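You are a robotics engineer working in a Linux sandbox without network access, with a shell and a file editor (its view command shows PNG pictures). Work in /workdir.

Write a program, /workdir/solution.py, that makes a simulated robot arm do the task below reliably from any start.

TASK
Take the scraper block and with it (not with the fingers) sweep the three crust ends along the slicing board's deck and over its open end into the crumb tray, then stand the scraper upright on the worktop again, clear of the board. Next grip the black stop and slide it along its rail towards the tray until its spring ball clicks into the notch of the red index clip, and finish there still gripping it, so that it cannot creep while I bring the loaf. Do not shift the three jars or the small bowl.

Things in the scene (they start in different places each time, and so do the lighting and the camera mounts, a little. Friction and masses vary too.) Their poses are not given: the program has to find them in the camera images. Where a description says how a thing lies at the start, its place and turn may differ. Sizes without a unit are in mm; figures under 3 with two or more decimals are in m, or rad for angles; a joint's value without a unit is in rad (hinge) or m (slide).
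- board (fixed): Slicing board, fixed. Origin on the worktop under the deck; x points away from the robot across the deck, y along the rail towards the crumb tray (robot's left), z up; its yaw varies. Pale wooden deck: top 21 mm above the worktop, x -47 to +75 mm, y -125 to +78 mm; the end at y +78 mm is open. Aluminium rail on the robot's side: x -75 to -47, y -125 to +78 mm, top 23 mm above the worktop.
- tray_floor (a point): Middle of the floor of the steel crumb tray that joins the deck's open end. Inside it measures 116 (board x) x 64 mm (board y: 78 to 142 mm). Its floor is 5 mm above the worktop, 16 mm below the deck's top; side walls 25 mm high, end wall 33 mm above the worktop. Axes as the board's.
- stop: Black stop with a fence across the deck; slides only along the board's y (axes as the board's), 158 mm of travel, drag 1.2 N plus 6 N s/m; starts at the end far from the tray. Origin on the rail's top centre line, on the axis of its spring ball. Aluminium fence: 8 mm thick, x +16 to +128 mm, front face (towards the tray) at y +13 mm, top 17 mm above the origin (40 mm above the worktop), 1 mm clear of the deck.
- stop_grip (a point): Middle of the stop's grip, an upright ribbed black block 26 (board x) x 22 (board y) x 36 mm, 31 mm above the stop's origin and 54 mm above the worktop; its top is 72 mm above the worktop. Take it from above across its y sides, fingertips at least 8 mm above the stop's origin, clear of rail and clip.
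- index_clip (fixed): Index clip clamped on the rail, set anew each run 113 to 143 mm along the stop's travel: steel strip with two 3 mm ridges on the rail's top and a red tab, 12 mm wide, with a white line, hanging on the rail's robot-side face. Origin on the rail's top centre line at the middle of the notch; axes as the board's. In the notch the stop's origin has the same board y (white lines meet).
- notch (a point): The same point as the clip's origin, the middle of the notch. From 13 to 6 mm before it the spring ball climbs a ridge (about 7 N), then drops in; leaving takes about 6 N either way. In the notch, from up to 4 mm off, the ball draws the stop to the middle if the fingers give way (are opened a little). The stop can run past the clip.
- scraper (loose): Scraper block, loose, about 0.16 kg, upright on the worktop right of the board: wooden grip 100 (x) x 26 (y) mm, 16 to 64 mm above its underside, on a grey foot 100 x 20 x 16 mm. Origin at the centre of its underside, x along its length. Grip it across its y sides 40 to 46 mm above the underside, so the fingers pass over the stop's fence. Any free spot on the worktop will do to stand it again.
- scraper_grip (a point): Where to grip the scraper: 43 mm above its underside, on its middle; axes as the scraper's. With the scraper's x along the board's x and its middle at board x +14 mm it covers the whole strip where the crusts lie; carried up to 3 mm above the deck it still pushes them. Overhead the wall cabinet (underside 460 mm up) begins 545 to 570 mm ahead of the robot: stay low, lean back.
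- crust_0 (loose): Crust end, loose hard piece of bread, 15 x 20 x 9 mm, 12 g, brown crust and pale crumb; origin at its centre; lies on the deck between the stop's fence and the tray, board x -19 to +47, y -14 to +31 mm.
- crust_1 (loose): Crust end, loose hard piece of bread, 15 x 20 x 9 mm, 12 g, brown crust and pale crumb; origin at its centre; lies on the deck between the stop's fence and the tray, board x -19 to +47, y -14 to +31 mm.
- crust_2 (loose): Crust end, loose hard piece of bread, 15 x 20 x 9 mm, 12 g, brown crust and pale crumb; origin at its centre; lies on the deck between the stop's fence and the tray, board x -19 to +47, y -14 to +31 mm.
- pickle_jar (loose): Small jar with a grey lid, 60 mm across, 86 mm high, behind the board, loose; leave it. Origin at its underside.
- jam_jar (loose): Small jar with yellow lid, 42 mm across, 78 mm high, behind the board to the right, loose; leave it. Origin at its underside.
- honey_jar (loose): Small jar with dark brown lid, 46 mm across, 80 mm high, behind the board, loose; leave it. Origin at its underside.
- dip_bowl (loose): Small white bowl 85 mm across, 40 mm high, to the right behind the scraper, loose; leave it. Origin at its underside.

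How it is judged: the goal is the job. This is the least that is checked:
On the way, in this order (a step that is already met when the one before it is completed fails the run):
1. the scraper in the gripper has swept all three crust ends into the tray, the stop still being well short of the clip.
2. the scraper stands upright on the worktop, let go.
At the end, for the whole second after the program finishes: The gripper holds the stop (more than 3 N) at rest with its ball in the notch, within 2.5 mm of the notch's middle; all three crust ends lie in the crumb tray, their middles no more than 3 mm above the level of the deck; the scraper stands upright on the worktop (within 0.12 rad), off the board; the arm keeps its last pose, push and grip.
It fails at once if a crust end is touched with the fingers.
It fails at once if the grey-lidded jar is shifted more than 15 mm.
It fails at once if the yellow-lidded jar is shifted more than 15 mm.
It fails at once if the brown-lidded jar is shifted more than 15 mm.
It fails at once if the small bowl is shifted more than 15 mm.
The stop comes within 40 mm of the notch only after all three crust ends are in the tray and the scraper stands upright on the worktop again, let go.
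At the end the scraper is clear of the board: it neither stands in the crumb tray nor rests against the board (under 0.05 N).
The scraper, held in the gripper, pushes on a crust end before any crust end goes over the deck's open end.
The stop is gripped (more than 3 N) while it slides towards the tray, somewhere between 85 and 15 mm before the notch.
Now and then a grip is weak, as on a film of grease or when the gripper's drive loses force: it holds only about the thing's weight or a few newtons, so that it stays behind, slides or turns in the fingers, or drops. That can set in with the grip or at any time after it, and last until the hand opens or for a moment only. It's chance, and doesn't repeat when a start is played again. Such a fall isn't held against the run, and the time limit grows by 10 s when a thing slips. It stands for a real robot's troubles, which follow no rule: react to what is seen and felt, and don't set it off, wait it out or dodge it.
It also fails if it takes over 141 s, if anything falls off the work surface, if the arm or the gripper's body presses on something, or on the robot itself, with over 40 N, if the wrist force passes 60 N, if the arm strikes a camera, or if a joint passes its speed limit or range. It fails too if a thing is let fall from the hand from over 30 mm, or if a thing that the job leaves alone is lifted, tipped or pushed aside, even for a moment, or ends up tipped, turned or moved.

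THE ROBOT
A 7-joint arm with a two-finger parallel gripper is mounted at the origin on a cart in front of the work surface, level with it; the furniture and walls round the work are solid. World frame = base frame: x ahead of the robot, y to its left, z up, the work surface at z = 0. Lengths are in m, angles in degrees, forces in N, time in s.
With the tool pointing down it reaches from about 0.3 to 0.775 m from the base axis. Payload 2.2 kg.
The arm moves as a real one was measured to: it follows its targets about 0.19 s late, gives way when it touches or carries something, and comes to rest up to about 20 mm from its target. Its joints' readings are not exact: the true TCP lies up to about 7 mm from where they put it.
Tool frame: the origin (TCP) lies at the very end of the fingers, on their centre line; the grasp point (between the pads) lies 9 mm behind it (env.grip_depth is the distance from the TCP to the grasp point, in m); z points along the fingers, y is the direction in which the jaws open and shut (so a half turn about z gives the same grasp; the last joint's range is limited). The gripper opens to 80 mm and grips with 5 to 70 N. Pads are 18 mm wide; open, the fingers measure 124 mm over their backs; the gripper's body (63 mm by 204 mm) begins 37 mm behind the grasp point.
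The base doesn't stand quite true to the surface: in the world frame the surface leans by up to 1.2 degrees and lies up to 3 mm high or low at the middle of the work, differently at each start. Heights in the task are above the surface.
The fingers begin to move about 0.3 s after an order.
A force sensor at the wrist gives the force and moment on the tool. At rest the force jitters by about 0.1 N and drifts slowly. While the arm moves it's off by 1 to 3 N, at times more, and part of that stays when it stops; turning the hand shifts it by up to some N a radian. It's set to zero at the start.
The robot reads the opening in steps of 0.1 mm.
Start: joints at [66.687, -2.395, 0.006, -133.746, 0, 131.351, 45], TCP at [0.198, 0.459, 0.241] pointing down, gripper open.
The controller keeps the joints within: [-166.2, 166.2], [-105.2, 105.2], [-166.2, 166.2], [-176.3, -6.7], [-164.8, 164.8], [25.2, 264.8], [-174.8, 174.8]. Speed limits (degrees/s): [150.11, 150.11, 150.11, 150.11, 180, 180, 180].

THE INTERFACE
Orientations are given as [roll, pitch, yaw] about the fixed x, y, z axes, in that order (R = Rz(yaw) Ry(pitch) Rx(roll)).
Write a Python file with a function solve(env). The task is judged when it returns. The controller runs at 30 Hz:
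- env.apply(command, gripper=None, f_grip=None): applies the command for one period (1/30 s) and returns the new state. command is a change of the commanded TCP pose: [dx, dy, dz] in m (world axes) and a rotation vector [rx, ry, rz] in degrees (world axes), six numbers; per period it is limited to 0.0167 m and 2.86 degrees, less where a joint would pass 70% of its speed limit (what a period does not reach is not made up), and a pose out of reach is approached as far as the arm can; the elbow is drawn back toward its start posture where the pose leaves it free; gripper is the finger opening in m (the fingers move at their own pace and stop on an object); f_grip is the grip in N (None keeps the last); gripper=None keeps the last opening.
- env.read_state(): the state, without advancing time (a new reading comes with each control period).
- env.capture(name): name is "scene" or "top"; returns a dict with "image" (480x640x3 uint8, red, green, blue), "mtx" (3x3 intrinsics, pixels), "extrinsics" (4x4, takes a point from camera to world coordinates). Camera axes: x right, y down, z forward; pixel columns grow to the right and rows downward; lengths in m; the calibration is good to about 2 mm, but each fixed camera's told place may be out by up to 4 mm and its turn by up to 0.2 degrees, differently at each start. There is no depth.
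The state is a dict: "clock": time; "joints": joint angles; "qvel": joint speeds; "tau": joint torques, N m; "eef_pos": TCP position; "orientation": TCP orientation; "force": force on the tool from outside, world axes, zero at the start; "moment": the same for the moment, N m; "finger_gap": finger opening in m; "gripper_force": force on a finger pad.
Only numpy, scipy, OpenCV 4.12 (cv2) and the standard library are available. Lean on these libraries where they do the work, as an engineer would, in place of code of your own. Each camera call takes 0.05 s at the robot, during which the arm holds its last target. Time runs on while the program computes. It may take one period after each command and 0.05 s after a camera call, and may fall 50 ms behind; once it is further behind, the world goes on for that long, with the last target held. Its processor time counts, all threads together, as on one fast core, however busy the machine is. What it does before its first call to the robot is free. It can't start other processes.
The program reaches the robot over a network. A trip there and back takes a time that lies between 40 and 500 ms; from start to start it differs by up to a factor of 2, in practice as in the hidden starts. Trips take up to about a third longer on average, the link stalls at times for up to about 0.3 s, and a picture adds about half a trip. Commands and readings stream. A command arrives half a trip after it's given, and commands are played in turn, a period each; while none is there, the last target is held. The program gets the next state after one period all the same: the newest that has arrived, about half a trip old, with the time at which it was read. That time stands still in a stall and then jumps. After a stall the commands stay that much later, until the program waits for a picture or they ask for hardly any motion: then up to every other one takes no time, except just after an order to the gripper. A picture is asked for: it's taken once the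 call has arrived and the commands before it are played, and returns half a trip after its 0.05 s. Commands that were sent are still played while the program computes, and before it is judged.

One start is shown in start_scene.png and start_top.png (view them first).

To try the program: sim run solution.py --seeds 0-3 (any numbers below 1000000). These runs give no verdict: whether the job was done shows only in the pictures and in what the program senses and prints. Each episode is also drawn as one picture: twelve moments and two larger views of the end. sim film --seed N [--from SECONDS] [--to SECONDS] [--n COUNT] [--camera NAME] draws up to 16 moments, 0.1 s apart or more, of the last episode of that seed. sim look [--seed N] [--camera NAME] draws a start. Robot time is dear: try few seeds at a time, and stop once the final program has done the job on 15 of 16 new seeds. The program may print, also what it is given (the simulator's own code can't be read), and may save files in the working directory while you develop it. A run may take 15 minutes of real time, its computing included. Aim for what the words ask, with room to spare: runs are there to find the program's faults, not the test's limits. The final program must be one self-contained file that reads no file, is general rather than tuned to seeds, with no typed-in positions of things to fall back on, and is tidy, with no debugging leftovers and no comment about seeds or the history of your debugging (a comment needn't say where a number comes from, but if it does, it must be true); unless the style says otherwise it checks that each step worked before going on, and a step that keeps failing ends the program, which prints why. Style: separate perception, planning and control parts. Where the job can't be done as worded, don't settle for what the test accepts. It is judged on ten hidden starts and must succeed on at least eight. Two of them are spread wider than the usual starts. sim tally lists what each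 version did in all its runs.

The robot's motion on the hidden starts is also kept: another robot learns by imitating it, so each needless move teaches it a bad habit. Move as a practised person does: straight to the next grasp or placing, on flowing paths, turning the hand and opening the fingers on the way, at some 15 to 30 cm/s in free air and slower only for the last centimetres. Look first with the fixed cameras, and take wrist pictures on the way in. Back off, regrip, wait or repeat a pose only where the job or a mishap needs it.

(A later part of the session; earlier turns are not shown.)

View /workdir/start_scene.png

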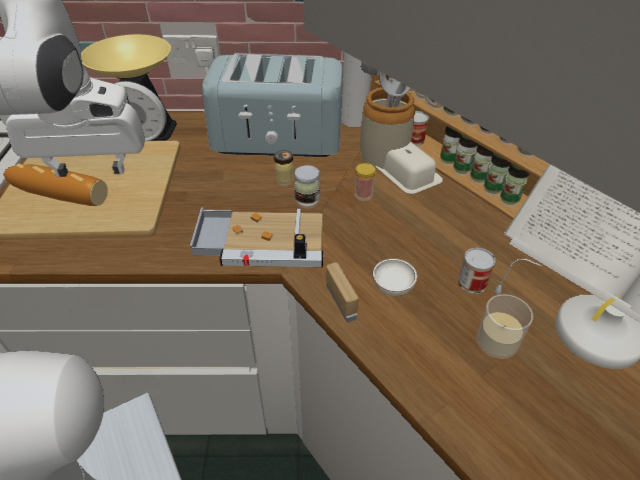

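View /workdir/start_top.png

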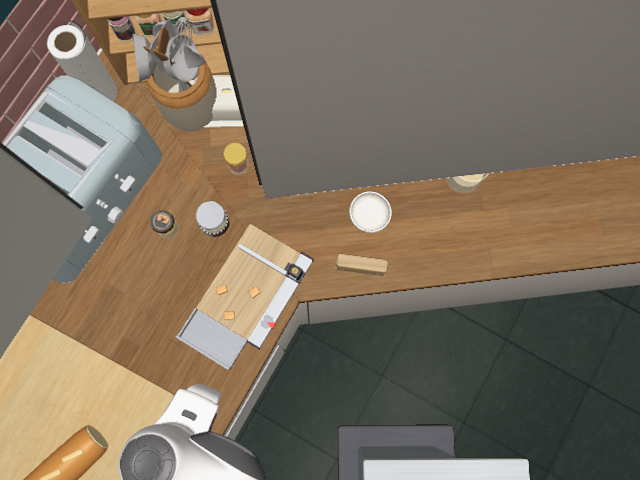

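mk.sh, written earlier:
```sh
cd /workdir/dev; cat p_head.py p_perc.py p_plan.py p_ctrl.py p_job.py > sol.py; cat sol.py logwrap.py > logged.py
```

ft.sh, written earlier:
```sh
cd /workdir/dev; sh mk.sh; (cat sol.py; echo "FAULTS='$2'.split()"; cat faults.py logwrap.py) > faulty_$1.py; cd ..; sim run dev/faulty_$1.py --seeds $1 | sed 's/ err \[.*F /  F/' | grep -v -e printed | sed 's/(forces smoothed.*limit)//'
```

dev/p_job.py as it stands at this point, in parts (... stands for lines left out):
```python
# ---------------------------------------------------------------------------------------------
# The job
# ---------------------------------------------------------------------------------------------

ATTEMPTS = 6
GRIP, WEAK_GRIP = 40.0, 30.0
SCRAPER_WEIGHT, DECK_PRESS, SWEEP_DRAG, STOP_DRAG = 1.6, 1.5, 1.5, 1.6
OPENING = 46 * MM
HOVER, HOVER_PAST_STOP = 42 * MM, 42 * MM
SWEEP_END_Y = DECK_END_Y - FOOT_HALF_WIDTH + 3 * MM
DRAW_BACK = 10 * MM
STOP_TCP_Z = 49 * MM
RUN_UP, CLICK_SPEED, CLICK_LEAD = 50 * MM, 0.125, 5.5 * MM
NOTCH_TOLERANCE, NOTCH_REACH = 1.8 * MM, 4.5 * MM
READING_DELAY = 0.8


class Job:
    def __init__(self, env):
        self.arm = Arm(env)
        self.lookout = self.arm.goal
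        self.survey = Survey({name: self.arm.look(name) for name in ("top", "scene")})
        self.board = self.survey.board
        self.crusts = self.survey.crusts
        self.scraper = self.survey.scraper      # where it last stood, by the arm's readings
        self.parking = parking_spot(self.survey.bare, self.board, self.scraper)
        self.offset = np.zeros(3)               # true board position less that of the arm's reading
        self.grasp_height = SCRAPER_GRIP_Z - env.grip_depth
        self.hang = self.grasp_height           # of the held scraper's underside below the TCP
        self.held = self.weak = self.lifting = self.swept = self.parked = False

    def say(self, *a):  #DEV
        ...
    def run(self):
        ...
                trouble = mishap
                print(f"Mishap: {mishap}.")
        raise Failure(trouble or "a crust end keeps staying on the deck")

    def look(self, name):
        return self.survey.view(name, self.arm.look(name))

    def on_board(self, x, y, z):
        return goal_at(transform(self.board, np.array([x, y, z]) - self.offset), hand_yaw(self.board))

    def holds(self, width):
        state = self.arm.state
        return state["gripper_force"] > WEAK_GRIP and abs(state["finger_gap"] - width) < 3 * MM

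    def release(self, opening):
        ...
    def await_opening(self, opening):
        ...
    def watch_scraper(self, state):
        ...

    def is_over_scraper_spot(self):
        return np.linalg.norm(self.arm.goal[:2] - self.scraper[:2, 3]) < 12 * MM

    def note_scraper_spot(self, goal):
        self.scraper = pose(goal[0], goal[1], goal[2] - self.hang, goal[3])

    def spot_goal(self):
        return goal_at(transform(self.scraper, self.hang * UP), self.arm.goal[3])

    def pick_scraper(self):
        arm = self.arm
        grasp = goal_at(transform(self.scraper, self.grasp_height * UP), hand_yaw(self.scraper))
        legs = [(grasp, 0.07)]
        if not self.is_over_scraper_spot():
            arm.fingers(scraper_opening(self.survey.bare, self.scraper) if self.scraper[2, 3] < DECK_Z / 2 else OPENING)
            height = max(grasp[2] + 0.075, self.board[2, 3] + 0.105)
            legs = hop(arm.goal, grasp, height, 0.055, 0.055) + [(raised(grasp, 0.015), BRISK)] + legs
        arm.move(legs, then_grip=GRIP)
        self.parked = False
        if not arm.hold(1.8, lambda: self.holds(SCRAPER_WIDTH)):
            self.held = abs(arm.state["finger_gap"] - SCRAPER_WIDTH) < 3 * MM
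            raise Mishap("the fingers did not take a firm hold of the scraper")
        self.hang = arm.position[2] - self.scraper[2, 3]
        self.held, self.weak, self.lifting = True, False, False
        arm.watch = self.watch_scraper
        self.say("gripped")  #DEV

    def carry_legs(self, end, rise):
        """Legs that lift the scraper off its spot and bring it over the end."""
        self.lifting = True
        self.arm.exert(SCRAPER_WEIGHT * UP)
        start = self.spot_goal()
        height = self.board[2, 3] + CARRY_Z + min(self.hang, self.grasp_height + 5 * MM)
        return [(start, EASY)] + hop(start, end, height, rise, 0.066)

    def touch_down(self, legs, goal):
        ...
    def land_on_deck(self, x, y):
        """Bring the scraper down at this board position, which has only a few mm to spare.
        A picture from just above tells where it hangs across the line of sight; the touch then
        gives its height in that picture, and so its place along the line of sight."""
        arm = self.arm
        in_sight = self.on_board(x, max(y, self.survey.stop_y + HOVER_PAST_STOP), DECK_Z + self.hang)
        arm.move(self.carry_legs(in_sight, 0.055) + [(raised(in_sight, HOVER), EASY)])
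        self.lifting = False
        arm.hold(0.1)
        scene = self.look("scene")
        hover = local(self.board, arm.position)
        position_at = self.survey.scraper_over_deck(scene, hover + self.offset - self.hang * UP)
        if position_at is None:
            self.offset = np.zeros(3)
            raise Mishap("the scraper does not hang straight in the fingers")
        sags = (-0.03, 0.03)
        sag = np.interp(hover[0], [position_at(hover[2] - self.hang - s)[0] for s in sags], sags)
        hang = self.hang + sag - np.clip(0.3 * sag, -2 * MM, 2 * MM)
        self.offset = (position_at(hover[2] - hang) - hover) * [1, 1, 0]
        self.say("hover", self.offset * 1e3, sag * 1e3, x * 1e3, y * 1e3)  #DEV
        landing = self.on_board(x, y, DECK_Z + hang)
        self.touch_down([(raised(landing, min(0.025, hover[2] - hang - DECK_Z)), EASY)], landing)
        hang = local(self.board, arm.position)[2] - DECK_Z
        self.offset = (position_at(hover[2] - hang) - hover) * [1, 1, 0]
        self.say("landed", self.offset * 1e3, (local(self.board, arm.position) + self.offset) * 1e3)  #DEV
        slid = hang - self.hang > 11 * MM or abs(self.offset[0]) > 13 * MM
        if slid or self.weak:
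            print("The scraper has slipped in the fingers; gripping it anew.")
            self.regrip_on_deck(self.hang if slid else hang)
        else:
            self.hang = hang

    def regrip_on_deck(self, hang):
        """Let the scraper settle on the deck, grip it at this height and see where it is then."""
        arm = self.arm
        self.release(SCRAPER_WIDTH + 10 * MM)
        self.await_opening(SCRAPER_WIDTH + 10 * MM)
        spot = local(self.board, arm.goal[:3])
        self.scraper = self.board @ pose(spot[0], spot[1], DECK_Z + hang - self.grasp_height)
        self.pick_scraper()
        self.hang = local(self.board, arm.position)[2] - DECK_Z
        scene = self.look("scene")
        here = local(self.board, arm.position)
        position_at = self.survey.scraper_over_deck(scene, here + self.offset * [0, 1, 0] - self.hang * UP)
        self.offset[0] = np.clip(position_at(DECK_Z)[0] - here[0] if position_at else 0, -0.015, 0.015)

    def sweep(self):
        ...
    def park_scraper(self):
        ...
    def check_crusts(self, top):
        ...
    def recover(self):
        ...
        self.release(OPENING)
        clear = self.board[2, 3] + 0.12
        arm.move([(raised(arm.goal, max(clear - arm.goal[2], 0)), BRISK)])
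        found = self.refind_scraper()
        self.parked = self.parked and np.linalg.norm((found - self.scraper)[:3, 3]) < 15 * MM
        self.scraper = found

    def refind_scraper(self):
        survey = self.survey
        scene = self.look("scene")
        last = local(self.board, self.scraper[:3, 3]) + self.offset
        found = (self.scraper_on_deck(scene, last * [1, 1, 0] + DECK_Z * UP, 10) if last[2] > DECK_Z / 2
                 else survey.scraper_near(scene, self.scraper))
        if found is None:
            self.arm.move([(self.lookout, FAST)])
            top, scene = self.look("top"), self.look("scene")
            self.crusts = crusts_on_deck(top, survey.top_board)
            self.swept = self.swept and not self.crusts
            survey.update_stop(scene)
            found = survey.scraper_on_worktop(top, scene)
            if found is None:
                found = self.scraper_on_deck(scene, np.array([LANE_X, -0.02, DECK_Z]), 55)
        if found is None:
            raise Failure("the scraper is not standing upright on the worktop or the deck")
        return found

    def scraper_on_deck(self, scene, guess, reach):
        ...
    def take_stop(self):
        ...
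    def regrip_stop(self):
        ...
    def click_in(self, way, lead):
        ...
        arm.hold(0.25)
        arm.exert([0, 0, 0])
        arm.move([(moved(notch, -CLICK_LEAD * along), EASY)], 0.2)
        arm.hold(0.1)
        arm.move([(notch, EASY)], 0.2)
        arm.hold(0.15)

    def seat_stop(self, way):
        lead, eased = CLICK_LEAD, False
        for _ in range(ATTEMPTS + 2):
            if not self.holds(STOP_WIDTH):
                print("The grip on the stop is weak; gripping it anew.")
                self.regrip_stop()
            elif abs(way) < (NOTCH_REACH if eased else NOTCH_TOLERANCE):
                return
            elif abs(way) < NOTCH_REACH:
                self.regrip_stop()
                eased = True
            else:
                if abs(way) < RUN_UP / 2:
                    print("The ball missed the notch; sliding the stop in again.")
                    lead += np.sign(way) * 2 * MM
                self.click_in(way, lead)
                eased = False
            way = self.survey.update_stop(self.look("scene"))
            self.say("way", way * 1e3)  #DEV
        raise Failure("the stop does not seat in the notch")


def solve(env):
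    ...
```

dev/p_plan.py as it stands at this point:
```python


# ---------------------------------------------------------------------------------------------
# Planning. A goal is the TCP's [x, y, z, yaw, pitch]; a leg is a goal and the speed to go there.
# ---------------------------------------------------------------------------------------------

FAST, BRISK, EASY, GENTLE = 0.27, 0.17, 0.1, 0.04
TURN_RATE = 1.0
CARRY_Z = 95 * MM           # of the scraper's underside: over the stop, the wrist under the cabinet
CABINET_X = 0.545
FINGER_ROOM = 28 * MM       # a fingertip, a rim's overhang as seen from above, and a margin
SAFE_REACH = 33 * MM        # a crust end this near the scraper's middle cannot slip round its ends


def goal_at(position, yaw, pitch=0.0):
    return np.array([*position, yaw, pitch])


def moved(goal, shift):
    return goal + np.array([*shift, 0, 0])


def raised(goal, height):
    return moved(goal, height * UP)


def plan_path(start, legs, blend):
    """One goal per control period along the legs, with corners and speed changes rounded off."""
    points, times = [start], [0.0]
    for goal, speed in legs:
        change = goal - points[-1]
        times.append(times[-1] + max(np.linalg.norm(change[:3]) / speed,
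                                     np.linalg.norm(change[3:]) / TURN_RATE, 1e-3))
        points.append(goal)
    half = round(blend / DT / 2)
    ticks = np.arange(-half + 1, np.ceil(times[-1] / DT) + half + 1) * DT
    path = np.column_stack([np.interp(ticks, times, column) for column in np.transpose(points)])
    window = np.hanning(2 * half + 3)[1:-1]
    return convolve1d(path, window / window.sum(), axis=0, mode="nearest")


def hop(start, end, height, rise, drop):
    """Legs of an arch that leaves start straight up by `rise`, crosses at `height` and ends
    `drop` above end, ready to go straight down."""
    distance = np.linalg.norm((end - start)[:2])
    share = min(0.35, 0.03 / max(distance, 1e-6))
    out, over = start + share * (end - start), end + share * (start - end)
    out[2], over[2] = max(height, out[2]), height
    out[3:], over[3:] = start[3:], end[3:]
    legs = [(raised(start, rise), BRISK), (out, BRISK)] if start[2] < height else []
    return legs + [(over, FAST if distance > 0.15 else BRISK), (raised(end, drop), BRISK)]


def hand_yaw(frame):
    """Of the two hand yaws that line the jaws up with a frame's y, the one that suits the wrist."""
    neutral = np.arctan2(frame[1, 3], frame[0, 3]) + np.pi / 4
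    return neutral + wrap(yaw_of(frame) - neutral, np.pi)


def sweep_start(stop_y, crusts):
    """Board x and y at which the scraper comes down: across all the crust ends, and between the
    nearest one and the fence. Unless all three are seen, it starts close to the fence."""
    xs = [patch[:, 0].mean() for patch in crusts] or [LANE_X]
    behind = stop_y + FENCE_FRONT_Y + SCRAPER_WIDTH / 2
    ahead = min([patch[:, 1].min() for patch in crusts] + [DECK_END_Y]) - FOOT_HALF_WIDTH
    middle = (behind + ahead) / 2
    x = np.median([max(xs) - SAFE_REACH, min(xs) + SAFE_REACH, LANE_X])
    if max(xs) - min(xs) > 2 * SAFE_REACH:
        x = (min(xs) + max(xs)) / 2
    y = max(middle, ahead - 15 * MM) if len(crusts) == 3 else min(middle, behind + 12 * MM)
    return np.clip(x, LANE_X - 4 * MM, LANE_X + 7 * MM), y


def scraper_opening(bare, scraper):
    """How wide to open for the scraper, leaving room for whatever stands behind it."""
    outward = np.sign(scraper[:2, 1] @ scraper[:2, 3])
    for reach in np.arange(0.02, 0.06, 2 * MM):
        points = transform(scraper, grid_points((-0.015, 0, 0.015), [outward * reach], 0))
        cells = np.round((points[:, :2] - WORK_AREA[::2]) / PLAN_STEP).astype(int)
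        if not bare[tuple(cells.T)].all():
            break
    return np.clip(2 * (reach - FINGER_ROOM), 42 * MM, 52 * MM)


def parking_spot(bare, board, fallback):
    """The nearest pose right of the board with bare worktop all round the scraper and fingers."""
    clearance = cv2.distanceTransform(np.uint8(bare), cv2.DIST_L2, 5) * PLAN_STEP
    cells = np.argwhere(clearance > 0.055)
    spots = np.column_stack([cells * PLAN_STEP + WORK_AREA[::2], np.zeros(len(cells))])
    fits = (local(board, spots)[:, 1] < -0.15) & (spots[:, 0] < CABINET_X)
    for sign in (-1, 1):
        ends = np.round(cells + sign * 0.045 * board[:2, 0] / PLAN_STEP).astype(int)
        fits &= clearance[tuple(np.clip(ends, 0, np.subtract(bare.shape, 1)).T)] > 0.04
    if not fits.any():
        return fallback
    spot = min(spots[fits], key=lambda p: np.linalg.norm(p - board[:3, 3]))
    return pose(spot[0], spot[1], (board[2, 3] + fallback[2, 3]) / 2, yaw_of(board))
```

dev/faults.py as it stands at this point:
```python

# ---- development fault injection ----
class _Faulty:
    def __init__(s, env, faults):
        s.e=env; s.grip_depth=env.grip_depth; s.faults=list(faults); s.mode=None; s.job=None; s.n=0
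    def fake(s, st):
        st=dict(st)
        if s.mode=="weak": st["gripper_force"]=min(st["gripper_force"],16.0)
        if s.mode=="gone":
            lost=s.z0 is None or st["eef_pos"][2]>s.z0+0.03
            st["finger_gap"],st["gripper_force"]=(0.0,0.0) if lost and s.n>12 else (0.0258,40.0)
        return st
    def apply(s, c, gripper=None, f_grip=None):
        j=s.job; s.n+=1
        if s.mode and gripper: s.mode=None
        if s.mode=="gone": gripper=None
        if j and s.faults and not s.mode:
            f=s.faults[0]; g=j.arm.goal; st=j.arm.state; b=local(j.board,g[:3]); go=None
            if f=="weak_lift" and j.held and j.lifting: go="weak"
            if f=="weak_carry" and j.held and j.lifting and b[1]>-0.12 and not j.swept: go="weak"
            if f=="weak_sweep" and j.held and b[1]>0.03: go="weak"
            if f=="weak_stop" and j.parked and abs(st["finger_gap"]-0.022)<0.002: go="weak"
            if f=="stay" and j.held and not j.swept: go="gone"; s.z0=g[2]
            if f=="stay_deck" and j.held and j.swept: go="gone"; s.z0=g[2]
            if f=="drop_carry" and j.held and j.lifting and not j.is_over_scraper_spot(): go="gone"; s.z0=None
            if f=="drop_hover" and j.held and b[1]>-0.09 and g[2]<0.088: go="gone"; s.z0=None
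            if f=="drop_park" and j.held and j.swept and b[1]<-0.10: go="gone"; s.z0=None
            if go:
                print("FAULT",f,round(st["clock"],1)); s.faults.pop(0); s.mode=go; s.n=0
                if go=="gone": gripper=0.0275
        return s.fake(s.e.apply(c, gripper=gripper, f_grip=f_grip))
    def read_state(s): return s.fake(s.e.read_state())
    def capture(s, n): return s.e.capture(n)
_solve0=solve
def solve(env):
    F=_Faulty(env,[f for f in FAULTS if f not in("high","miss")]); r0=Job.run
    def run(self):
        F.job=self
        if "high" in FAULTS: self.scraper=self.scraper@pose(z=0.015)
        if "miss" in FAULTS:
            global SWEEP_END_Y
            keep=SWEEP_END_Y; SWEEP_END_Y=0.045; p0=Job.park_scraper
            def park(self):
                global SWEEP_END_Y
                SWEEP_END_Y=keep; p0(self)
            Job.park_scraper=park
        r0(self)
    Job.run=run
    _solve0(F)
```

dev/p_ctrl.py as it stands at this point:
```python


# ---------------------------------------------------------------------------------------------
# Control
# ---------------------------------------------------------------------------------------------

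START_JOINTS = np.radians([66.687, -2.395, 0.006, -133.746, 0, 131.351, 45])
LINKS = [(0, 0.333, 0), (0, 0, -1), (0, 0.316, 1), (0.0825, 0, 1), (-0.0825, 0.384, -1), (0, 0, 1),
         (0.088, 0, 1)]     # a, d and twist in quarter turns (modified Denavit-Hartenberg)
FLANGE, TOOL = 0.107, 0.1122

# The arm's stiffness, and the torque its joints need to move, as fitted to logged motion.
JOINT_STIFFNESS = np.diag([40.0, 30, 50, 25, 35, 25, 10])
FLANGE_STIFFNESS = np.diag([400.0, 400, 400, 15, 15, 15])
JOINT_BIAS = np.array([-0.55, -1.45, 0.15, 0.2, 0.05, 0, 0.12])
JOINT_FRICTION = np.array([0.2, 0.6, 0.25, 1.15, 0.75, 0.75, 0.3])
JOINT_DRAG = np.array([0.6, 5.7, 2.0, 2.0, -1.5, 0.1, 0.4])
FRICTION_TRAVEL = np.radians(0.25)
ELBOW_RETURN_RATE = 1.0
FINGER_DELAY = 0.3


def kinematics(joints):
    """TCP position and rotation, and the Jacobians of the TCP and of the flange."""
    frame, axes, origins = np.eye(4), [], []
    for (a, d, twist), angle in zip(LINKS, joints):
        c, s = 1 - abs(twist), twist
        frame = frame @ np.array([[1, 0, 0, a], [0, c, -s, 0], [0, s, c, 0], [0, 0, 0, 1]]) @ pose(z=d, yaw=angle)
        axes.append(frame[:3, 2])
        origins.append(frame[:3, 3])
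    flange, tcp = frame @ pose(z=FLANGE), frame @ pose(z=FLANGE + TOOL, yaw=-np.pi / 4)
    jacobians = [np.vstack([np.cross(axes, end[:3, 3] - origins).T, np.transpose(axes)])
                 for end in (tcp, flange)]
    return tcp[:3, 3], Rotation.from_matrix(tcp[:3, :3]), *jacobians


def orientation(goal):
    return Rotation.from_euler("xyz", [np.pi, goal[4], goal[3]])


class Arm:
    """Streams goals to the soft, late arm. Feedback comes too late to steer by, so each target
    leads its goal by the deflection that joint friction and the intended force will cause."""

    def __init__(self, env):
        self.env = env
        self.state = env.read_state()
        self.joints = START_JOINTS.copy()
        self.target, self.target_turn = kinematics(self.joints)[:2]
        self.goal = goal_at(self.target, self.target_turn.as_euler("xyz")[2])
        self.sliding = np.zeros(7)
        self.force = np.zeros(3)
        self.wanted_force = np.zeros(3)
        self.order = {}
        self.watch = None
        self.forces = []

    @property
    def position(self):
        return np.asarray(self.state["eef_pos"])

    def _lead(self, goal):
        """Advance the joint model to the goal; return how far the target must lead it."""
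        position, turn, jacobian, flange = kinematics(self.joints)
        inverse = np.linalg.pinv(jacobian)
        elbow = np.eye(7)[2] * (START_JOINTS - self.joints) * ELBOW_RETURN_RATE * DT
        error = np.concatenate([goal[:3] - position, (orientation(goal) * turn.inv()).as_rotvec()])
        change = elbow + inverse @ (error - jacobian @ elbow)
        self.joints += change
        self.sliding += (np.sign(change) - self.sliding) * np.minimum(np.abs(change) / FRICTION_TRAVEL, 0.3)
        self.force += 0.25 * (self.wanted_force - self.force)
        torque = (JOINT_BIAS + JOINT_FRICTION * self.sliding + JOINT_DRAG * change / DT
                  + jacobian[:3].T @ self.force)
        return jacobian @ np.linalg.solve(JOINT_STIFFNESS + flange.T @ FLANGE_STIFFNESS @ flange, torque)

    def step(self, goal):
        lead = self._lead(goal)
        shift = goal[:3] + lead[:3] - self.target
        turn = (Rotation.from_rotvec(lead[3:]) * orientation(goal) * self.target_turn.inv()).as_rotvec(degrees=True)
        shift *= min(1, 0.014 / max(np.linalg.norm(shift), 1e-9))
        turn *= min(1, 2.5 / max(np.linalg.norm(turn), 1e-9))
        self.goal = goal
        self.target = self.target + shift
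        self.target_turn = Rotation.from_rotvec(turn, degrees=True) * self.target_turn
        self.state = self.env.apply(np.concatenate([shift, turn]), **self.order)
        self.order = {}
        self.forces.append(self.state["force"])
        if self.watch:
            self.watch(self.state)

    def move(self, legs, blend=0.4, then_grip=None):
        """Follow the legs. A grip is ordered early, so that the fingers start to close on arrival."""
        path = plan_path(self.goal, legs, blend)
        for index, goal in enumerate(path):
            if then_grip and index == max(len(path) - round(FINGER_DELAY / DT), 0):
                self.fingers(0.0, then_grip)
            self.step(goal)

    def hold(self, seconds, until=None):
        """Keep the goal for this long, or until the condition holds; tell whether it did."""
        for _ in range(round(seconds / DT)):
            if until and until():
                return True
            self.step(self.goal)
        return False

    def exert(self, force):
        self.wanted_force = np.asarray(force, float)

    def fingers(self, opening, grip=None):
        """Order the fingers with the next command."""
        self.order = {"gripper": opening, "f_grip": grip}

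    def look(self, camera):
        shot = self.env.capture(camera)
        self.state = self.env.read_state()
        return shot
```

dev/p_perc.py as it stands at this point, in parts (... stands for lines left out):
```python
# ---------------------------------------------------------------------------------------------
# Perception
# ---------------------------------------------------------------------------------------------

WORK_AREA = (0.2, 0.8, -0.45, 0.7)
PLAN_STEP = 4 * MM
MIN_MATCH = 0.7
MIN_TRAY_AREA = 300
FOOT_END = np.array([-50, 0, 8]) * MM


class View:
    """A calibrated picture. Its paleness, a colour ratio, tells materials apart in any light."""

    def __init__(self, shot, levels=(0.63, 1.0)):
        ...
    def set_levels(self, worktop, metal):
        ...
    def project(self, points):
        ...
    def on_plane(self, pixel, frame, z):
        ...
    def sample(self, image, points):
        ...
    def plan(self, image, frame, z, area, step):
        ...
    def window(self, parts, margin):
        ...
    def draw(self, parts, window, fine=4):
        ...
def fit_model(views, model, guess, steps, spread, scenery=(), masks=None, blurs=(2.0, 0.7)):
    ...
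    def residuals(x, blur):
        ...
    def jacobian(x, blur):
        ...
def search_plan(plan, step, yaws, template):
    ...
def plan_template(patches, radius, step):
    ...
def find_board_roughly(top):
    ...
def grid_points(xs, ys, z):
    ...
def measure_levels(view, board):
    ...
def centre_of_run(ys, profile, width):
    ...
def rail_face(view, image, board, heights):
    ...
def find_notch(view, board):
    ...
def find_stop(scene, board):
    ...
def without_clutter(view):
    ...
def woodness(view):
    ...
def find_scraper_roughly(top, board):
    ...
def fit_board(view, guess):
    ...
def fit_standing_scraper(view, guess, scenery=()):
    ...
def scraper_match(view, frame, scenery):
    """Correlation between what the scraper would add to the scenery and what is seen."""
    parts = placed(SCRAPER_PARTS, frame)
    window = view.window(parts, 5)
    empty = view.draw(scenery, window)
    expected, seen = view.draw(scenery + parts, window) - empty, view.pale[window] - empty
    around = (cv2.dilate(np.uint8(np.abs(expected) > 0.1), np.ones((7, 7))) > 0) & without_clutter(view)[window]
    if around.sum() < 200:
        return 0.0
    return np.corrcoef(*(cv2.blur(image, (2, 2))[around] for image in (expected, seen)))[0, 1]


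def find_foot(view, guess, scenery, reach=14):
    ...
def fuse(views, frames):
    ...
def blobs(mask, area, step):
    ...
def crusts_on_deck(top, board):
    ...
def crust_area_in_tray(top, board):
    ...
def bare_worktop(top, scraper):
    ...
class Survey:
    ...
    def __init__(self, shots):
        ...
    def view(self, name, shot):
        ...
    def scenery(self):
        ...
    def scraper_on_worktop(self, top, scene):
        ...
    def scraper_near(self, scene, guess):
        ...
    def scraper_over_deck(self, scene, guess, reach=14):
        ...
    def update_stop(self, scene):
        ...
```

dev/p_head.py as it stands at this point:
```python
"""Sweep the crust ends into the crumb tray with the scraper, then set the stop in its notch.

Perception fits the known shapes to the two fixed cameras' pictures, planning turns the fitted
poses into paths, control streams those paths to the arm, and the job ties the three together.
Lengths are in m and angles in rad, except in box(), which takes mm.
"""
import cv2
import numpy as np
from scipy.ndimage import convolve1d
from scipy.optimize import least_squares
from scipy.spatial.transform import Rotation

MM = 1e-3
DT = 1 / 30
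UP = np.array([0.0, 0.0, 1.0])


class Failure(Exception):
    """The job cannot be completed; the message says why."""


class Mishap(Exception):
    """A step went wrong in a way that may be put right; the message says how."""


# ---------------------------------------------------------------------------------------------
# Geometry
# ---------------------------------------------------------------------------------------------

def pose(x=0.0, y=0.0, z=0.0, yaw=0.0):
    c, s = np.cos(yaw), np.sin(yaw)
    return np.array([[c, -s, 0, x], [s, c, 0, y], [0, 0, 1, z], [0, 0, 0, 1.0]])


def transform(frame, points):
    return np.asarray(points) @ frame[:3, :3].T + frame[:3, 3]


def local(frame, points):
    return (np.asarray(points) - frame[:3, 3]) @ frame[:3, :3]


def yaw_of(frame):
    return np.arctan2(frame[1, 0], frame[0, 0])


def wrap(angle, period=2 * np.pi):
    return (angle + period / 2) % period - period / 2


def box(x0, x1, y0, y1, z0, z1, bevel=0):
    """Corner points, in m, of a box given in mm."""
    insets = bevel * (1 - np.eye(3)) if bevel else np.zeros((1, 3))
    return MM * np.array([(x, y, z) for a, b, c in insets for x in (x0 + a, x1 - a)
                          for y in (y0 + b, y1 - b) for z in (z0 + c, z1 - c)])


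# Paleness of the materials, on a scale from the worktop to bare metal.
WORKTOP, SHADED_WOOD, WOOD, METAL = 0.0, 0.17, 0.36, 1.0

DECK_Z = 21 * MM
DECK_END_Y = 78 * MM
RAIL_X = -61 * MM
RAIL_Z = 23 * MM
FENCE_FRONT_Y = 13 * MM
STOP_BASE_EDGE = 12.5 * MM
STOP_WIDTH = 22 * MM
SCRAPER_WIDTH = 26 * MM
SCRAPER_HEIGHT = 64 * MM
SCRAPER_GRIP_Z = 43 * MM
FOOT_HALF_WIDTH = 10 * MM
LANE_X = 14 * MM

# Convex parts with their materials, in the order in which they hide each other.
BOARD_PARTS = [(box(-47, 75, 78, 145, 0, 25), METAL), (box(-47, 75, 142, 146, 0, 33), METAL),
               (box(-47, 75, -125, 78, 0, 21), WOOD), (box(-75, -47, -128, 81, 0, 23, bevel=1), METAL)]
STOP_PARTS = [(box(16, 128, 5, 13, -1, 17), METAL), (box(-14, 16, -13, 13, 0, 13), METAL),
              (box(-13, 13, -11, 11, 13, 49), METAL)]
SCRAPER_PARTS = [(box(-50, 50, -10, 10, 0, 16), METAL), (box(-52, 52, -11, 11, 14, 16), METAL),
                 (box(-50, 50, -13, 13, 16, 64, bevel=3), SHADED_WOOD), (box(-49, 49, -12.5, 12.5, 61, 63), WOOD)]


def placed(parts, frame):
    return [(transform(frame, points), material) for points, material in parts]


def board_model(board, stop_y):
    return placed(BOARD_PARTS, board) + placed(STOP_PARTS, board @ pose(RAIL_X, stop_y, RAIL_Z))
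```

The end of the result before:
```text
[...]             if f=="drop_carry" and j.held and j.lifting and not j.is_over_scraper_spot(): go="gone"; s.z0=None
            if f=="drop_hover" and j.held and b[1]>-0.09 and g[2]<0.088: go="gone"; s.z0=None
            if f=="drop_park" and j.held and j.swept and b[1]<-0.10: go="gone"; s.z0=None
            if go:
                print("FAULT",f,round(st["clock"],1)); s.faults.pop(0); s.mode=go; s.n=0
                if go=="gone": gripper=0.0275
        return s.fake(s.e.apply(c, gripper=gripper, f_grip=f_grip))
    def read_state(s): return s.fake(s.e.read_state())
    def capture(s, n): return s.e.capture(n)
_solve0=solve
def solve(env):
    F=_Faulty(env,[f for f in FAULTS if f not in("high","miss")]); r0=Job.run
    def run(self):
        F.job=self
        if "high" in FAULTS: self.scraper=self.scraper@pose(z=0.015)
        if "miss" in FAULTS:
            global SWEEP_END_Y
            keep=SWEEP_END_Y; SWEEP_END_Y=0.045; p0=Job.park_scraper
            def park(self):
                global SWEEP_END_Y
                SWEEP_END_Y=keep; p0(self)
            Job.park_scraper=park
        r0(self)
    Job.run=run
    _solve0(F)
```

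```bash
cd /workdir/dev; python3 - <<'E'
s=open('p_job.py').read()
s=s.replace("SWEEP_END_Y = DECK_END_Y - FOOT_HALF_WIDTH + 3 * MM\nDRAW_BACK = 10 * MM","SWEEP_END_Y = DECK_END_Y - FOOT_HALF_WIDTH + 2 * MM\nDRAW_BACK = 12 * MM")
s=s.replace("self.scraper[:2, 3]) < 12 * MM","self.scraper[:2, 3]) < DRAW_BACK + 2 * MM")
s=s.replace("        start = self.spot_goal()\n","        start = self.spot_goal() if self.is_over_scraper_spot() else self.arm.goal\n")
s=s.replace("return [(start, EASY)] + hop(start, end","return [(start, GENTLE)] + hop(start, end")
open('p_job.py','w').write(s)
s=open('p_plan.py').read()
s=s.replace("LANE_X - 4 * MM, LANE_X + 7 * MM","LANE_X - 5 * MM, LANE_X + 7 * MM")
open('p_plan.py','w').write(s)
E
sed -i 's/if f=="stay_deck" and j.held and j.swept: go/if f=="stay_deck" and j.held and j.swept: go/' faults.py; sh ft.sh 31 stay_deck
```

```text
seed 31: ran (27.22 s, 0.2 s of it while the program computed)
  peaks : {'wrist_N': 8.35, 'joint_speed': 0.37}
    4.6 gripped  F[-0.1  0.1 -0.7]
    7.8 hover [-0.3  3.1 -0. ] 1.0 14.0 -65.7  F[ 0.2 -0.2 -1.5]
    9.2 touch 3.0 -1.4  F[-0.6 -0.7  3.5]
    9.2 landed [ 3.2  3.4 -0. ] [ 18.2 -66.7  57.6]  F[-0.6 -0.7  3.5]
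    FAULT stay_deck 10.7
    Mishap: the scraper slipped out of the fingers.
    15.7 gripped  F[-0.1  0.  -1.3]
    19.0 touch -1.4 -0.8  F[-1.1 -0.   1.9]
    19.9 crusts 0 735  F[-0.  -0.4 -0.3]
    22.8 stop 109.6 True 94.7  F[-0.4  0.5 -1.4]
    25.7 way -0.1  F[-0.2  1.6 -1.5]
    Done: crust ends in the tray, scraper standing, stop held in the notch.
    LOG /workdir/data/r2527bd74.pkl
seed 31 drawn, picture: /workdir/pics/film_41_31.png
1 run
```

View /workdir/pics/film_41_31.png

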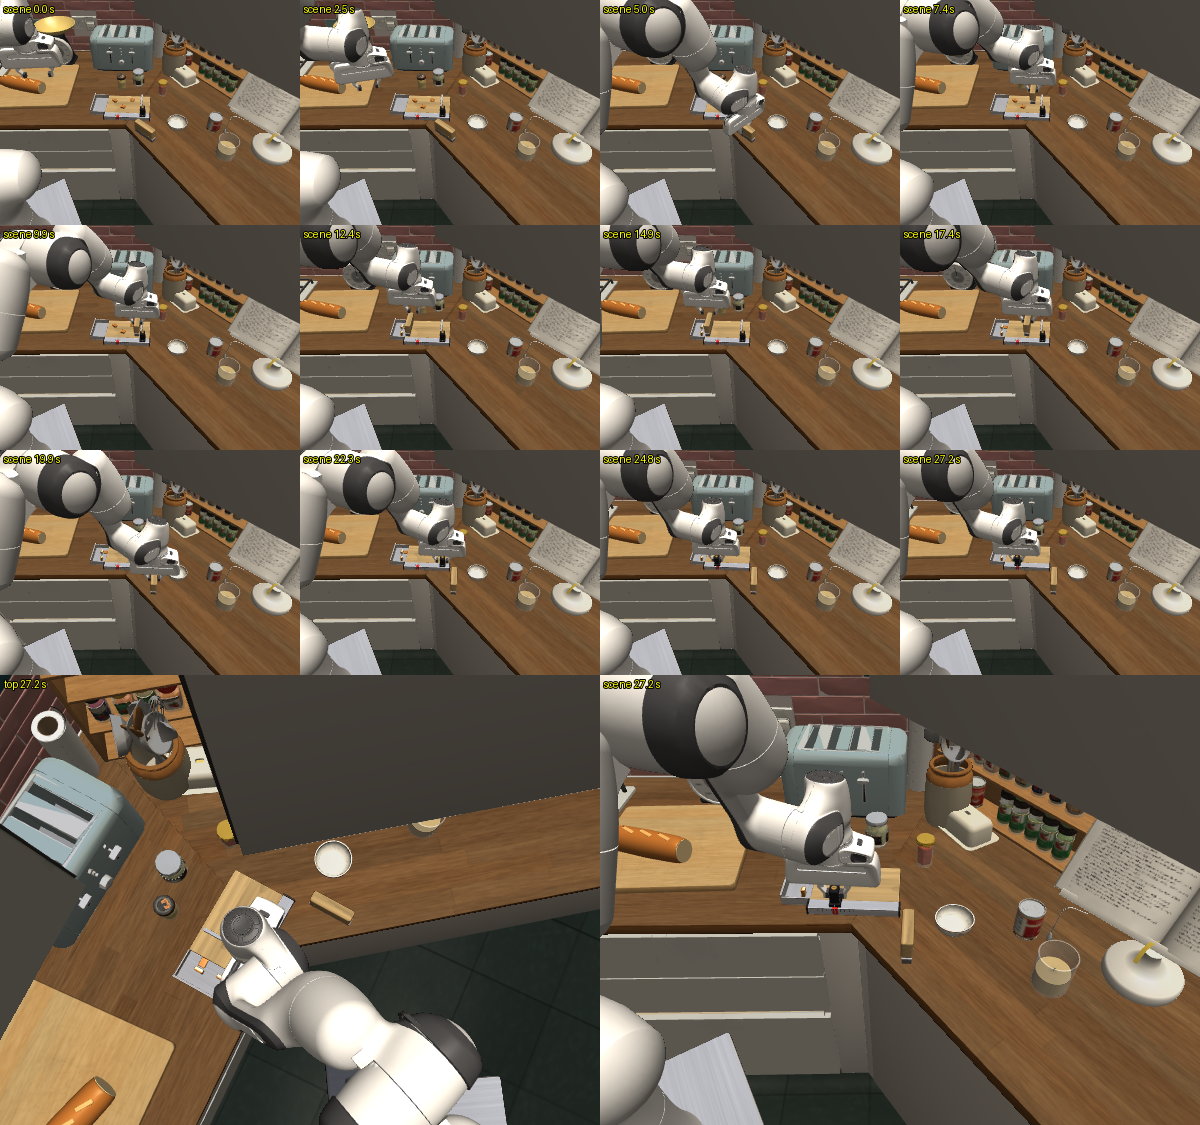

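```bash
cd /workdir/dev; sh ft.sh 30 drop_hover; sh ft.sh 33 drop_carry
```

```text
seed 30: ran (33.58 s, 0.32 s of it while the program computed)
  peaks : {'wrist_N': 8.24, 'joint_speed': 0.35}
    5.2 gripped  F[ 0.   0.1 -1.7]
    8.7 hover [-0.5  3.8 -0. ] 1.5 9.0 -64.0  F[ 0.2  0.3 -2.1]
    FAULT drop_hover 8.9
    Mishap: the scraper slipped out of the fingers.
    17.0 gripped  F[ 0.3  0.2 -1.4]
    19.1 hover [ 0.5  4.2 -0. ] -1.7 9.0 -70.5  F[-0.2  0.  -2.1]
    20.4 touch 3.3 -1.9  F[-1.6 -1.5  6.3]
    20.4 landed [ 4.   4.5 -0. ] [ 11.7 -71.4  55.5]  F[-1.6 -1.5  6.3]
    25.1 touch -2.3 -2.3  F[-1.1  0.   1.2]
    26.0 crusts 0 1054  F[-0.5  0.2 -0.4]
    28.8 stop 138.3 True 94.5  F[-0.9 -0.  -1.2]
    32.1 way -0.1  F[ 0.1  2.2 -2.1]
    Done: crust ends in the tray, scraper standing, stop held in the notch.
    LOG /workdir/data/r48153e98.pkl
seed 30 drawn, picture: /workdir/pics/film_42_30.png
1 run
seed 33: ran (32.81 s, 0.33 s of it while the program computed)
  peaks : {'wrist_N': 9.3, 'joint_speed': 0.28}
    5.2 gripped  F[-0.8  0.1  3.1]
    FAULT drop_carry 5.9
    Mishap: the scraper slipped out of the fingers.
    15.2 gripped  F[-0.6  0.7 -1.2]
    18.3 hover [ 0.3  2.5 -0. ] -0.9 15.9 -56.4  F[ 0.4 -0.2 -1.8]
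    19.6 touch 0.3 -1.8  F[-1.  -0.8  2.1]
    19.6 landed [ 0.6  2.6 -0. ] [ 15.8 -57.1  53.6]  F[-1.  -0.8  2.1]
    24.3 touch -0.1 -1.7  F[-1.6 -0.6  3.5]
    25.3 crusts 0 1146  F[-0.1 -0.1 -0.3]
    28.1 stop 112.4 True 94.6  F[ 0.4  0.9 -2.6]
    31.3 way 0.7  F[-1.1  0.2  0.3]
    Done: crust ends in the tray, scraper standing, stop held in the notch.
    LOG /workdir/data/rad2a7483.pkl
seed 33 drawn, picture: /workdir/pics/film_43_33.png
1 run
```

View /workdir/pics/film_42_30.png

View /workdir/pics/film_43_33.png

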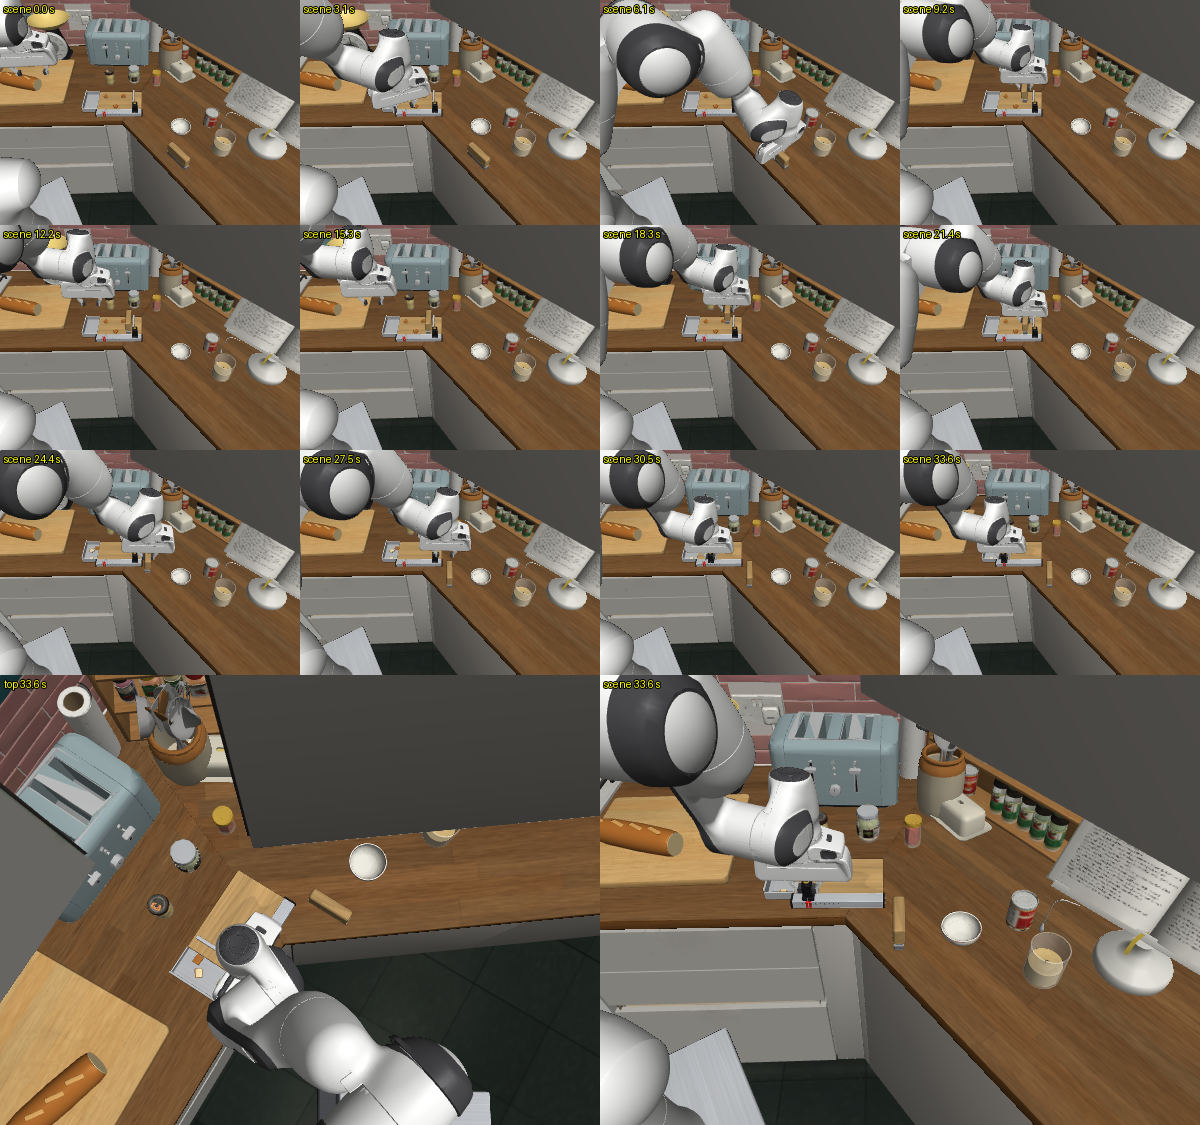

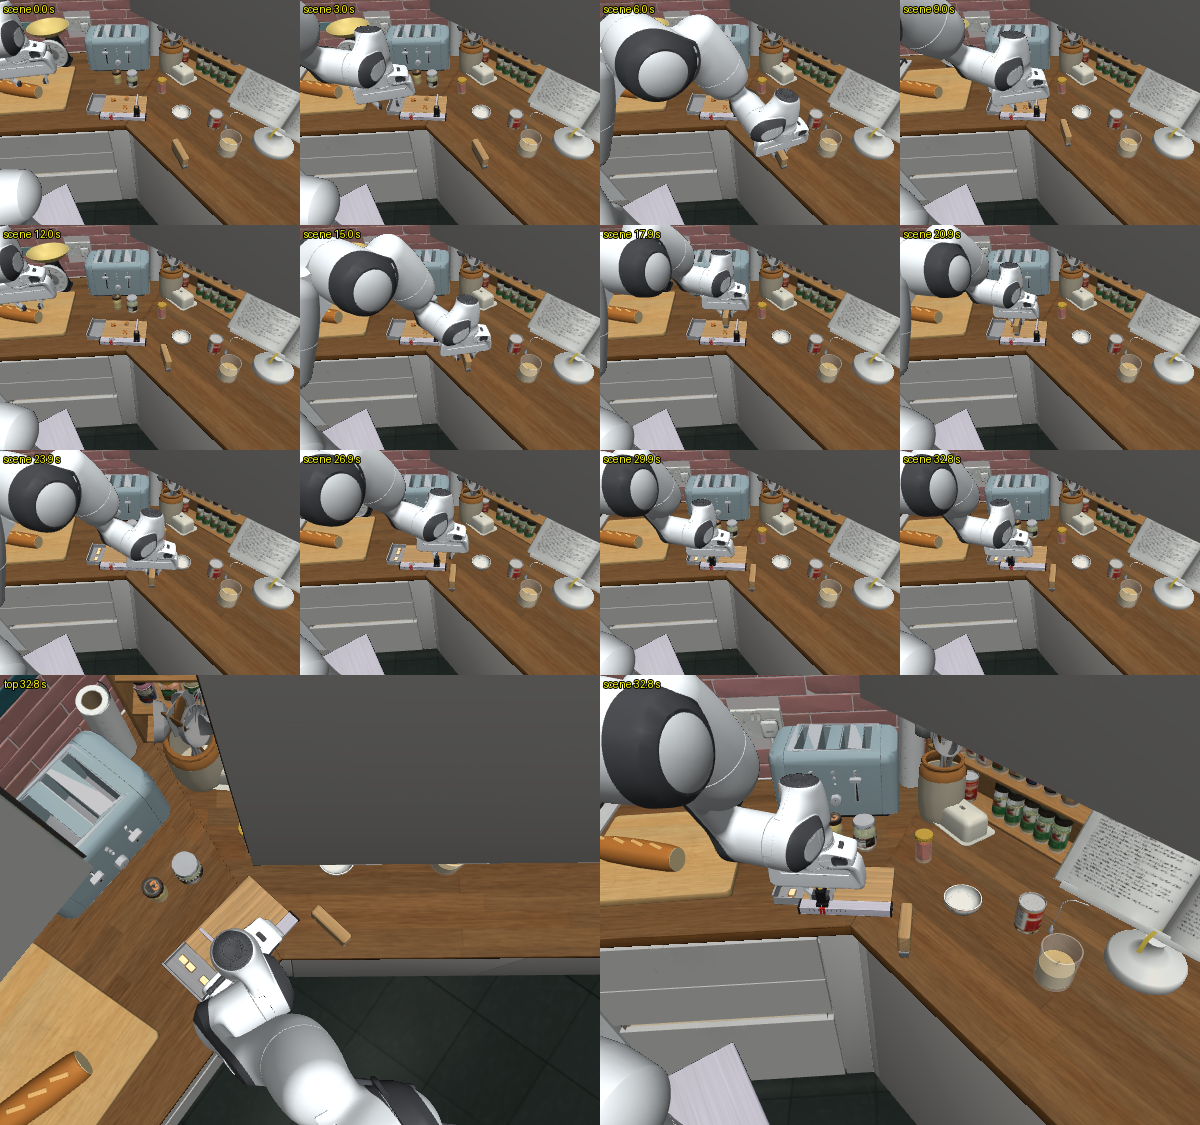

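```bash
cd /workdir/dev; python3 - <<'E'
def sub(f, pairs):
    s=open(f).read()
    for a,b in pairs:
        assert s.count(a)==1,(f,a,s.count(a))
        s=s.replace(a,b)
    open(f,'w').write(s)
sub('p_plan.py',[
("[x, y, z, yaw, pitch]; a leg is a goal and the speed to go there.","[x, y, z, yaw]; a leg is a goal and the speed to go there."),
("def goal_at(position, yaw, pitch=0.0):\n    return np.array([*position, yaw, pitch])","def goal_at(position, yaw):\n    return np.array([*position, yaw])"),
("[*shift, 0, 0]","[*shift, 0]"),
("np.linalg.norm(change[3:]) / TURN_RATE","abs(change[3]) / TURN_RATE"),
("out[3:], over[3:] = start[3:], end[3:]","out[3], over[3] = start[3], end[3]"),
('''    """How wide to open for the scraper, leaving room for whatever stands behind it."""
''','''    """How wide to open for the scraper, leaving room for whatever stands behind it."""
    if scraper[2, 3] > DECK_Z / 2:
        return OPENING
'''),
("CABINET_X = 0.545\n","CABINET_X = 0.545\nOPENING = 46 * MM\n"),
("    return np.clip(2 * (reach - FINGER_ROOM), 42 * MM, 52 * MM)","    return np.clip(2 * (reach - FINGER_ROOM), OPENING - 4 * MM, OPENING + 6 * MM)"),
])
sub('p_ctrl.py',[
("[np.pi, goal[4], goal[3]]","[np.pi, 0, goal[3]]"),
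("# The arm's stiffness, and the torque its joints need to move, as fitted to logged motion.","# A model of the arm's stiffness and of the torque its joints need to move; it matches logged motion."),
("        frame = frame @ np.array([[1, 0, 0, a], [0, c, -s, 0], [0, s, c, 0], [0, 0, 0, 1]]) @ pose(z=d, yaw=angle)\n",
 "        link = np.array([[1, 0, 0, a], [0, c, -s, 0], [0, s, c, 0], [0, 0, 0, 1]])\n        frame = frame @ link @ pose(z=d, yaw=angle)\n"),
("        turn = (Rotation.from_rotvec(lead[3:]) * orientation(goal) * self.target_turn.inv()).as_rotvec(degrees=True)\n",
 "        aim = Rotation.from_rotvec(lead[3:]) * orientation(goal)\n        turn = (aim * self.target_turn.inv()).as_rotvec(degrees=True)\n"),
("        shift *= min(1, 0.014 / max(np.linalg.norm(shift), 1e-9))\n        turn *= min(1, 2.5 / max(np.linalg.norm(turn), 1e-9))\n",
 "        shift *= MAX_SHIFT / max(np.linalg.norm(shift), MAX_SHIFT)\n        turn *= MAX_TURN_DEGREES / max(np.linalg.norm(turn), MAX_TURN_DEGREES)\n"),
("FINGER_DELAY = 0.3\n","MAX_SHIFT, MAX_TURN_DEGREES = 0.014, 2.5    # per period\nFINGER_DELAY = 0.3\n"),
("    def step(self, goal):\n",'    def step(self, goal):\n        """Command one period; the watch, if one is set, may raise on the new state."""\n'),
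("    def exert(self, force):\n",'    def exert(self, force):\n        """Set the force that the tool is to put on its load from now on."""\n'),
])
sub('p_job.py',[
("OPENING = 46 * MM\n",""),
("arm.fingers(scraper_opening(self.survey.bare, self.scraper) if self.scraper[2, 3] < DECK_Z / 2 else OPENING)","arm.fingers(scraper_opening(self.survey.bare, self.scraper))"),
("class Job:\n",'class Job:\n    """Runs the steps in turn, checks each, and puts mishaps right."""\n\n'),
("    def on_board(self, x, y, z):\n",'    def on_board(self, x, y, z):\n        """The goal that brings the TCP to this board position."""\n'),
("    def spot_goal(self):\n",'    def spot_goal(self):\n        """The goal at which the held scraper stands on its last spot."""\n'),
("        position_at = self.survey.scraper_over_deck(scene, here + self.offset * [0, 1, 0] - self.hang * UP)\n",
 "        guess = here + self.offset * [0, 1, 0] - self.hang * UP\n        position_at = self.survey.scraper_over_deck(scene, guess)\n"),
("    def refind_scraper(self):\n",'    def refind_scraper(self):\n        """Look where it last stood; failing that, move out of sight and look everywhere."""\n'),
("    def seat_stop(self, way):\n",'    def seat_stop(self, way):\n        """Work the gripped stop into the notch until a picture shows it there."""\n'),
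("        self.offset = np.zeros(3)\n            raise","        self.offset = np.zeros(3)\n            raise"),
])
sub('p_perc.py',[
("    around = (cv2.dilate(np.uint8(np.abs(expected) > 0.1), np.ones((7, 7))) > 0) & without_clutter(view)[window]\n",
 "    around = cv2.dilate(np.uint8(np.abs(expected) > 0.1), np.ones((7, 7))) > 0\n    around &= without_clutter(view)[window]\n"),
("MIN_TRAY_AREA = 300\n","MIN_TRAY_AREA = 300         # square mm\n"),
])
sub('p_head.py',[
("Lengths are in m and angles in rad, except in box(), which takes mm.","Lengths are in m and angles in rad, unless a name or a note says otherwise."),
("SCRAPER_PARTS = [(box(-50, 50, -10, 10, 0, 16), METAL), (box(-52, 52, -11, 11, 14, 16), METAL),\n                 (box(-50, 50, -13, 13, 16, 64, bevel=3), SHADED_WOOD), (box(-49, 49, -12.5, 12.5, 61, 63), WOOD)]",
 "SCRAPER_PARTS = [(box(-50, 50, -10, 10, 0, 16), METAL), (box(-52, 52, -11, 11, 14, 16), METAL),\n                 (box(-50, 50, -13, 13, 16, 64, bevel=3), SHADED_WOOD),\n                 (box(-49, 49, -12.5, 12.5, 61, 63), WOOD)]"),
])
E
sh mk.sh; grep -v '#DEV' sol.py | cat -s > /tmp/x.py; python3 - <<'E'
import re,ast,collections
s=''.join(l for l in open('/workdir/dev/sol.py') if '#DEV' not in l)
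s=s.replace("= False\n\n\n    def run","= False\n\n    def run")
open('/workdir/solution.py','w').write(s)
t=ast.parse(s)
names=collections.Counter(re.findall(r'[A-Za-z_]\w*',s))
print('once:',[n.id for n in ast.walk(t) if isinstance(n,ast.Name) and isinstance(n.ctx,ast.Store) and names[n.id]==1],[n.name for n in ast.walk(t) if isinstance(n,(ast.FunctionDef,ast.ClassDef)) and names[n.name]==1],[n.attr for n in ast.walk(t) if isinstance(n,ast.Attribute) and isinstance(n.ctx,ast.Store) and names[n.attr]==1])
for i,l in enumerate(s.splitlines(),1):
    if len(l)>110: print(i,len(l),l)
print(len(s.splitlines()))
E
sed -n '/^# The job/,$p' /workdir/solution.py | head -70; cat logwrap.py
```

```text
once: [] [] []
998
# The job
# ---------------------------------------------------------------------------------------------

ATTEMPTS = 6
GRIP, WEAK_GRIP = 40.0, 30.0
SCRAPER_WEIGHT, DECK_PRESS, SWEEP_DRAG, STOP_DRAG = 1.6, 1.5, 1.5, 1.6
HOVER, HOVER_PAST_STOP = 42 * MM, 42 * MM
SWEEP_END_Y = DECK_END_Y - FOOT_HALF_WIDTH + 2 * MM
DRAW_BACK = 12 * MM
STOP_TCP_Z = 49 * MM
RUN_UP, CLICK_SPEED, CLICK_LEAD = 50 * MM, 0.125, 5.5 * MM
NOTCH_TOLERANCE, NOTCH_REACH = 1.8 * MM, 4.5 * MM
READING_DELAY = 0.8


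class Job:
    """Runs the steps in turn, checks each, and puts mishaps right."""

    def __init__(self, env):
        self.arm = Arm(env)
        self.lookout = self.arm.goal
        self.survey = Survey({name: self.arm.look(name) for name in ("top", "scene")})
        self.board = self.survey.board
        self.crusts = self.survey.crusts
        self.scraper = self.survey.scraper      # where it last stood, by the arm's readings
        self.parking = parking_spot(self.survey.bare, self.board, self.scraper)
        self.offset = np.zeros(3)               # true board position less that of the arm's reading
        self.grasp_height = SCRAPER_GRIP_Z - env.grip_depth
        self.hang = self.grasp_height           # of the held scraper's underside below the TCP
        self.held = self.weak = self.lifting = self.swept = self.parked = False

    def run(self):
        trouble = None
        for _ in range(ATTEMPTS):
            try:
                if trouble:
                    trouble = None
                    self.recover()
                if not (self.swept and self.parked):
                    self.pick_scraper()
                    if not self.swept:
                        self.sweep()
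                    self.park_scraper()
                if self.swept:
                    return self.seat_stop(self.take_stop())
                print("A crust end is still on the deck; sweeping again.")
            except Mishap as mishap:
                trouble = mishap
                print(f"Mishap: {mishap}.")
        raise Failure(trouble or "a crust end keeps staying on the deck")

    def look(self, name):
        return self.survey.view(name, self.arm.look(name))

    def on_board(self, x, y, z):
        """The goal that brings the TCP to this board position."""
        return goal_at(transform(self.board, np.array([x, y, z]) - self.offset), hand_yaw(self.board))

    def holds(self, width):
        state = self.arm.state
        return state["gripper_force"] > WEAK_GRIP and abs(state["finger_gap"] - width) < 3 * MM

    def release(self, opening):
        arm = self.arm
        arm.watch, self.held = None, False
        arm.exert([0, 0, 0])
        arm.fingers(opening)

    def await_opening(self, opening):
        if not self.arm.hold(2.0, lambda: self.arm.state["finger_gap"] > opening - 4 * MM):

# ---- development logging ----
import pickle, os, traceback, time
class _Log:
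    def __init__(s, env): s.e=env; s.rows=[]; s.shots=[]; s.grip_depth=env.grip_depth
    def apply(s, c, gripper=None, f_grip=None):
        st=s.e.apply(c, gripper=gripper, f_grip=f_grip)
        a=_ARM[0] if _ARM else None
        s.rows.append(dict(st, cmd=np.array(c,float), g=gripper, f=f_grip, ref=None if a is None else np.array(a.goal)))
        return st
    def read_state(s): return s.e.read_state()
    def capture(s, n):
        c=s.e.capture(n); s.shots.append(dict(c, name=n, row=len(s.rows), state=s.e.read_state())); return c
_ARM=[]
_solve=solve
def solve(env):
    L=_Log(env); s0=env.read_state()
    if "Arm" in globals():
        i0=Arm.__init__
        def init(self,*a,**k): i0(self,*a,**k); _ARM.append(self)
        Arm.__init__=init
    try: _solve(L)
    except Exception: print(traceback.format_exc())
    name="/workdir/data/r%08x.pkl"%(hash(tuple(np.round(L.shots[0]["extrinsics"].ravel(),5)))&0xffffffff)
    pickle.dump(dict(rows=L.rows, shots=L.shots, s0=s0), open(name,"wb")); print("LOG",name)
```

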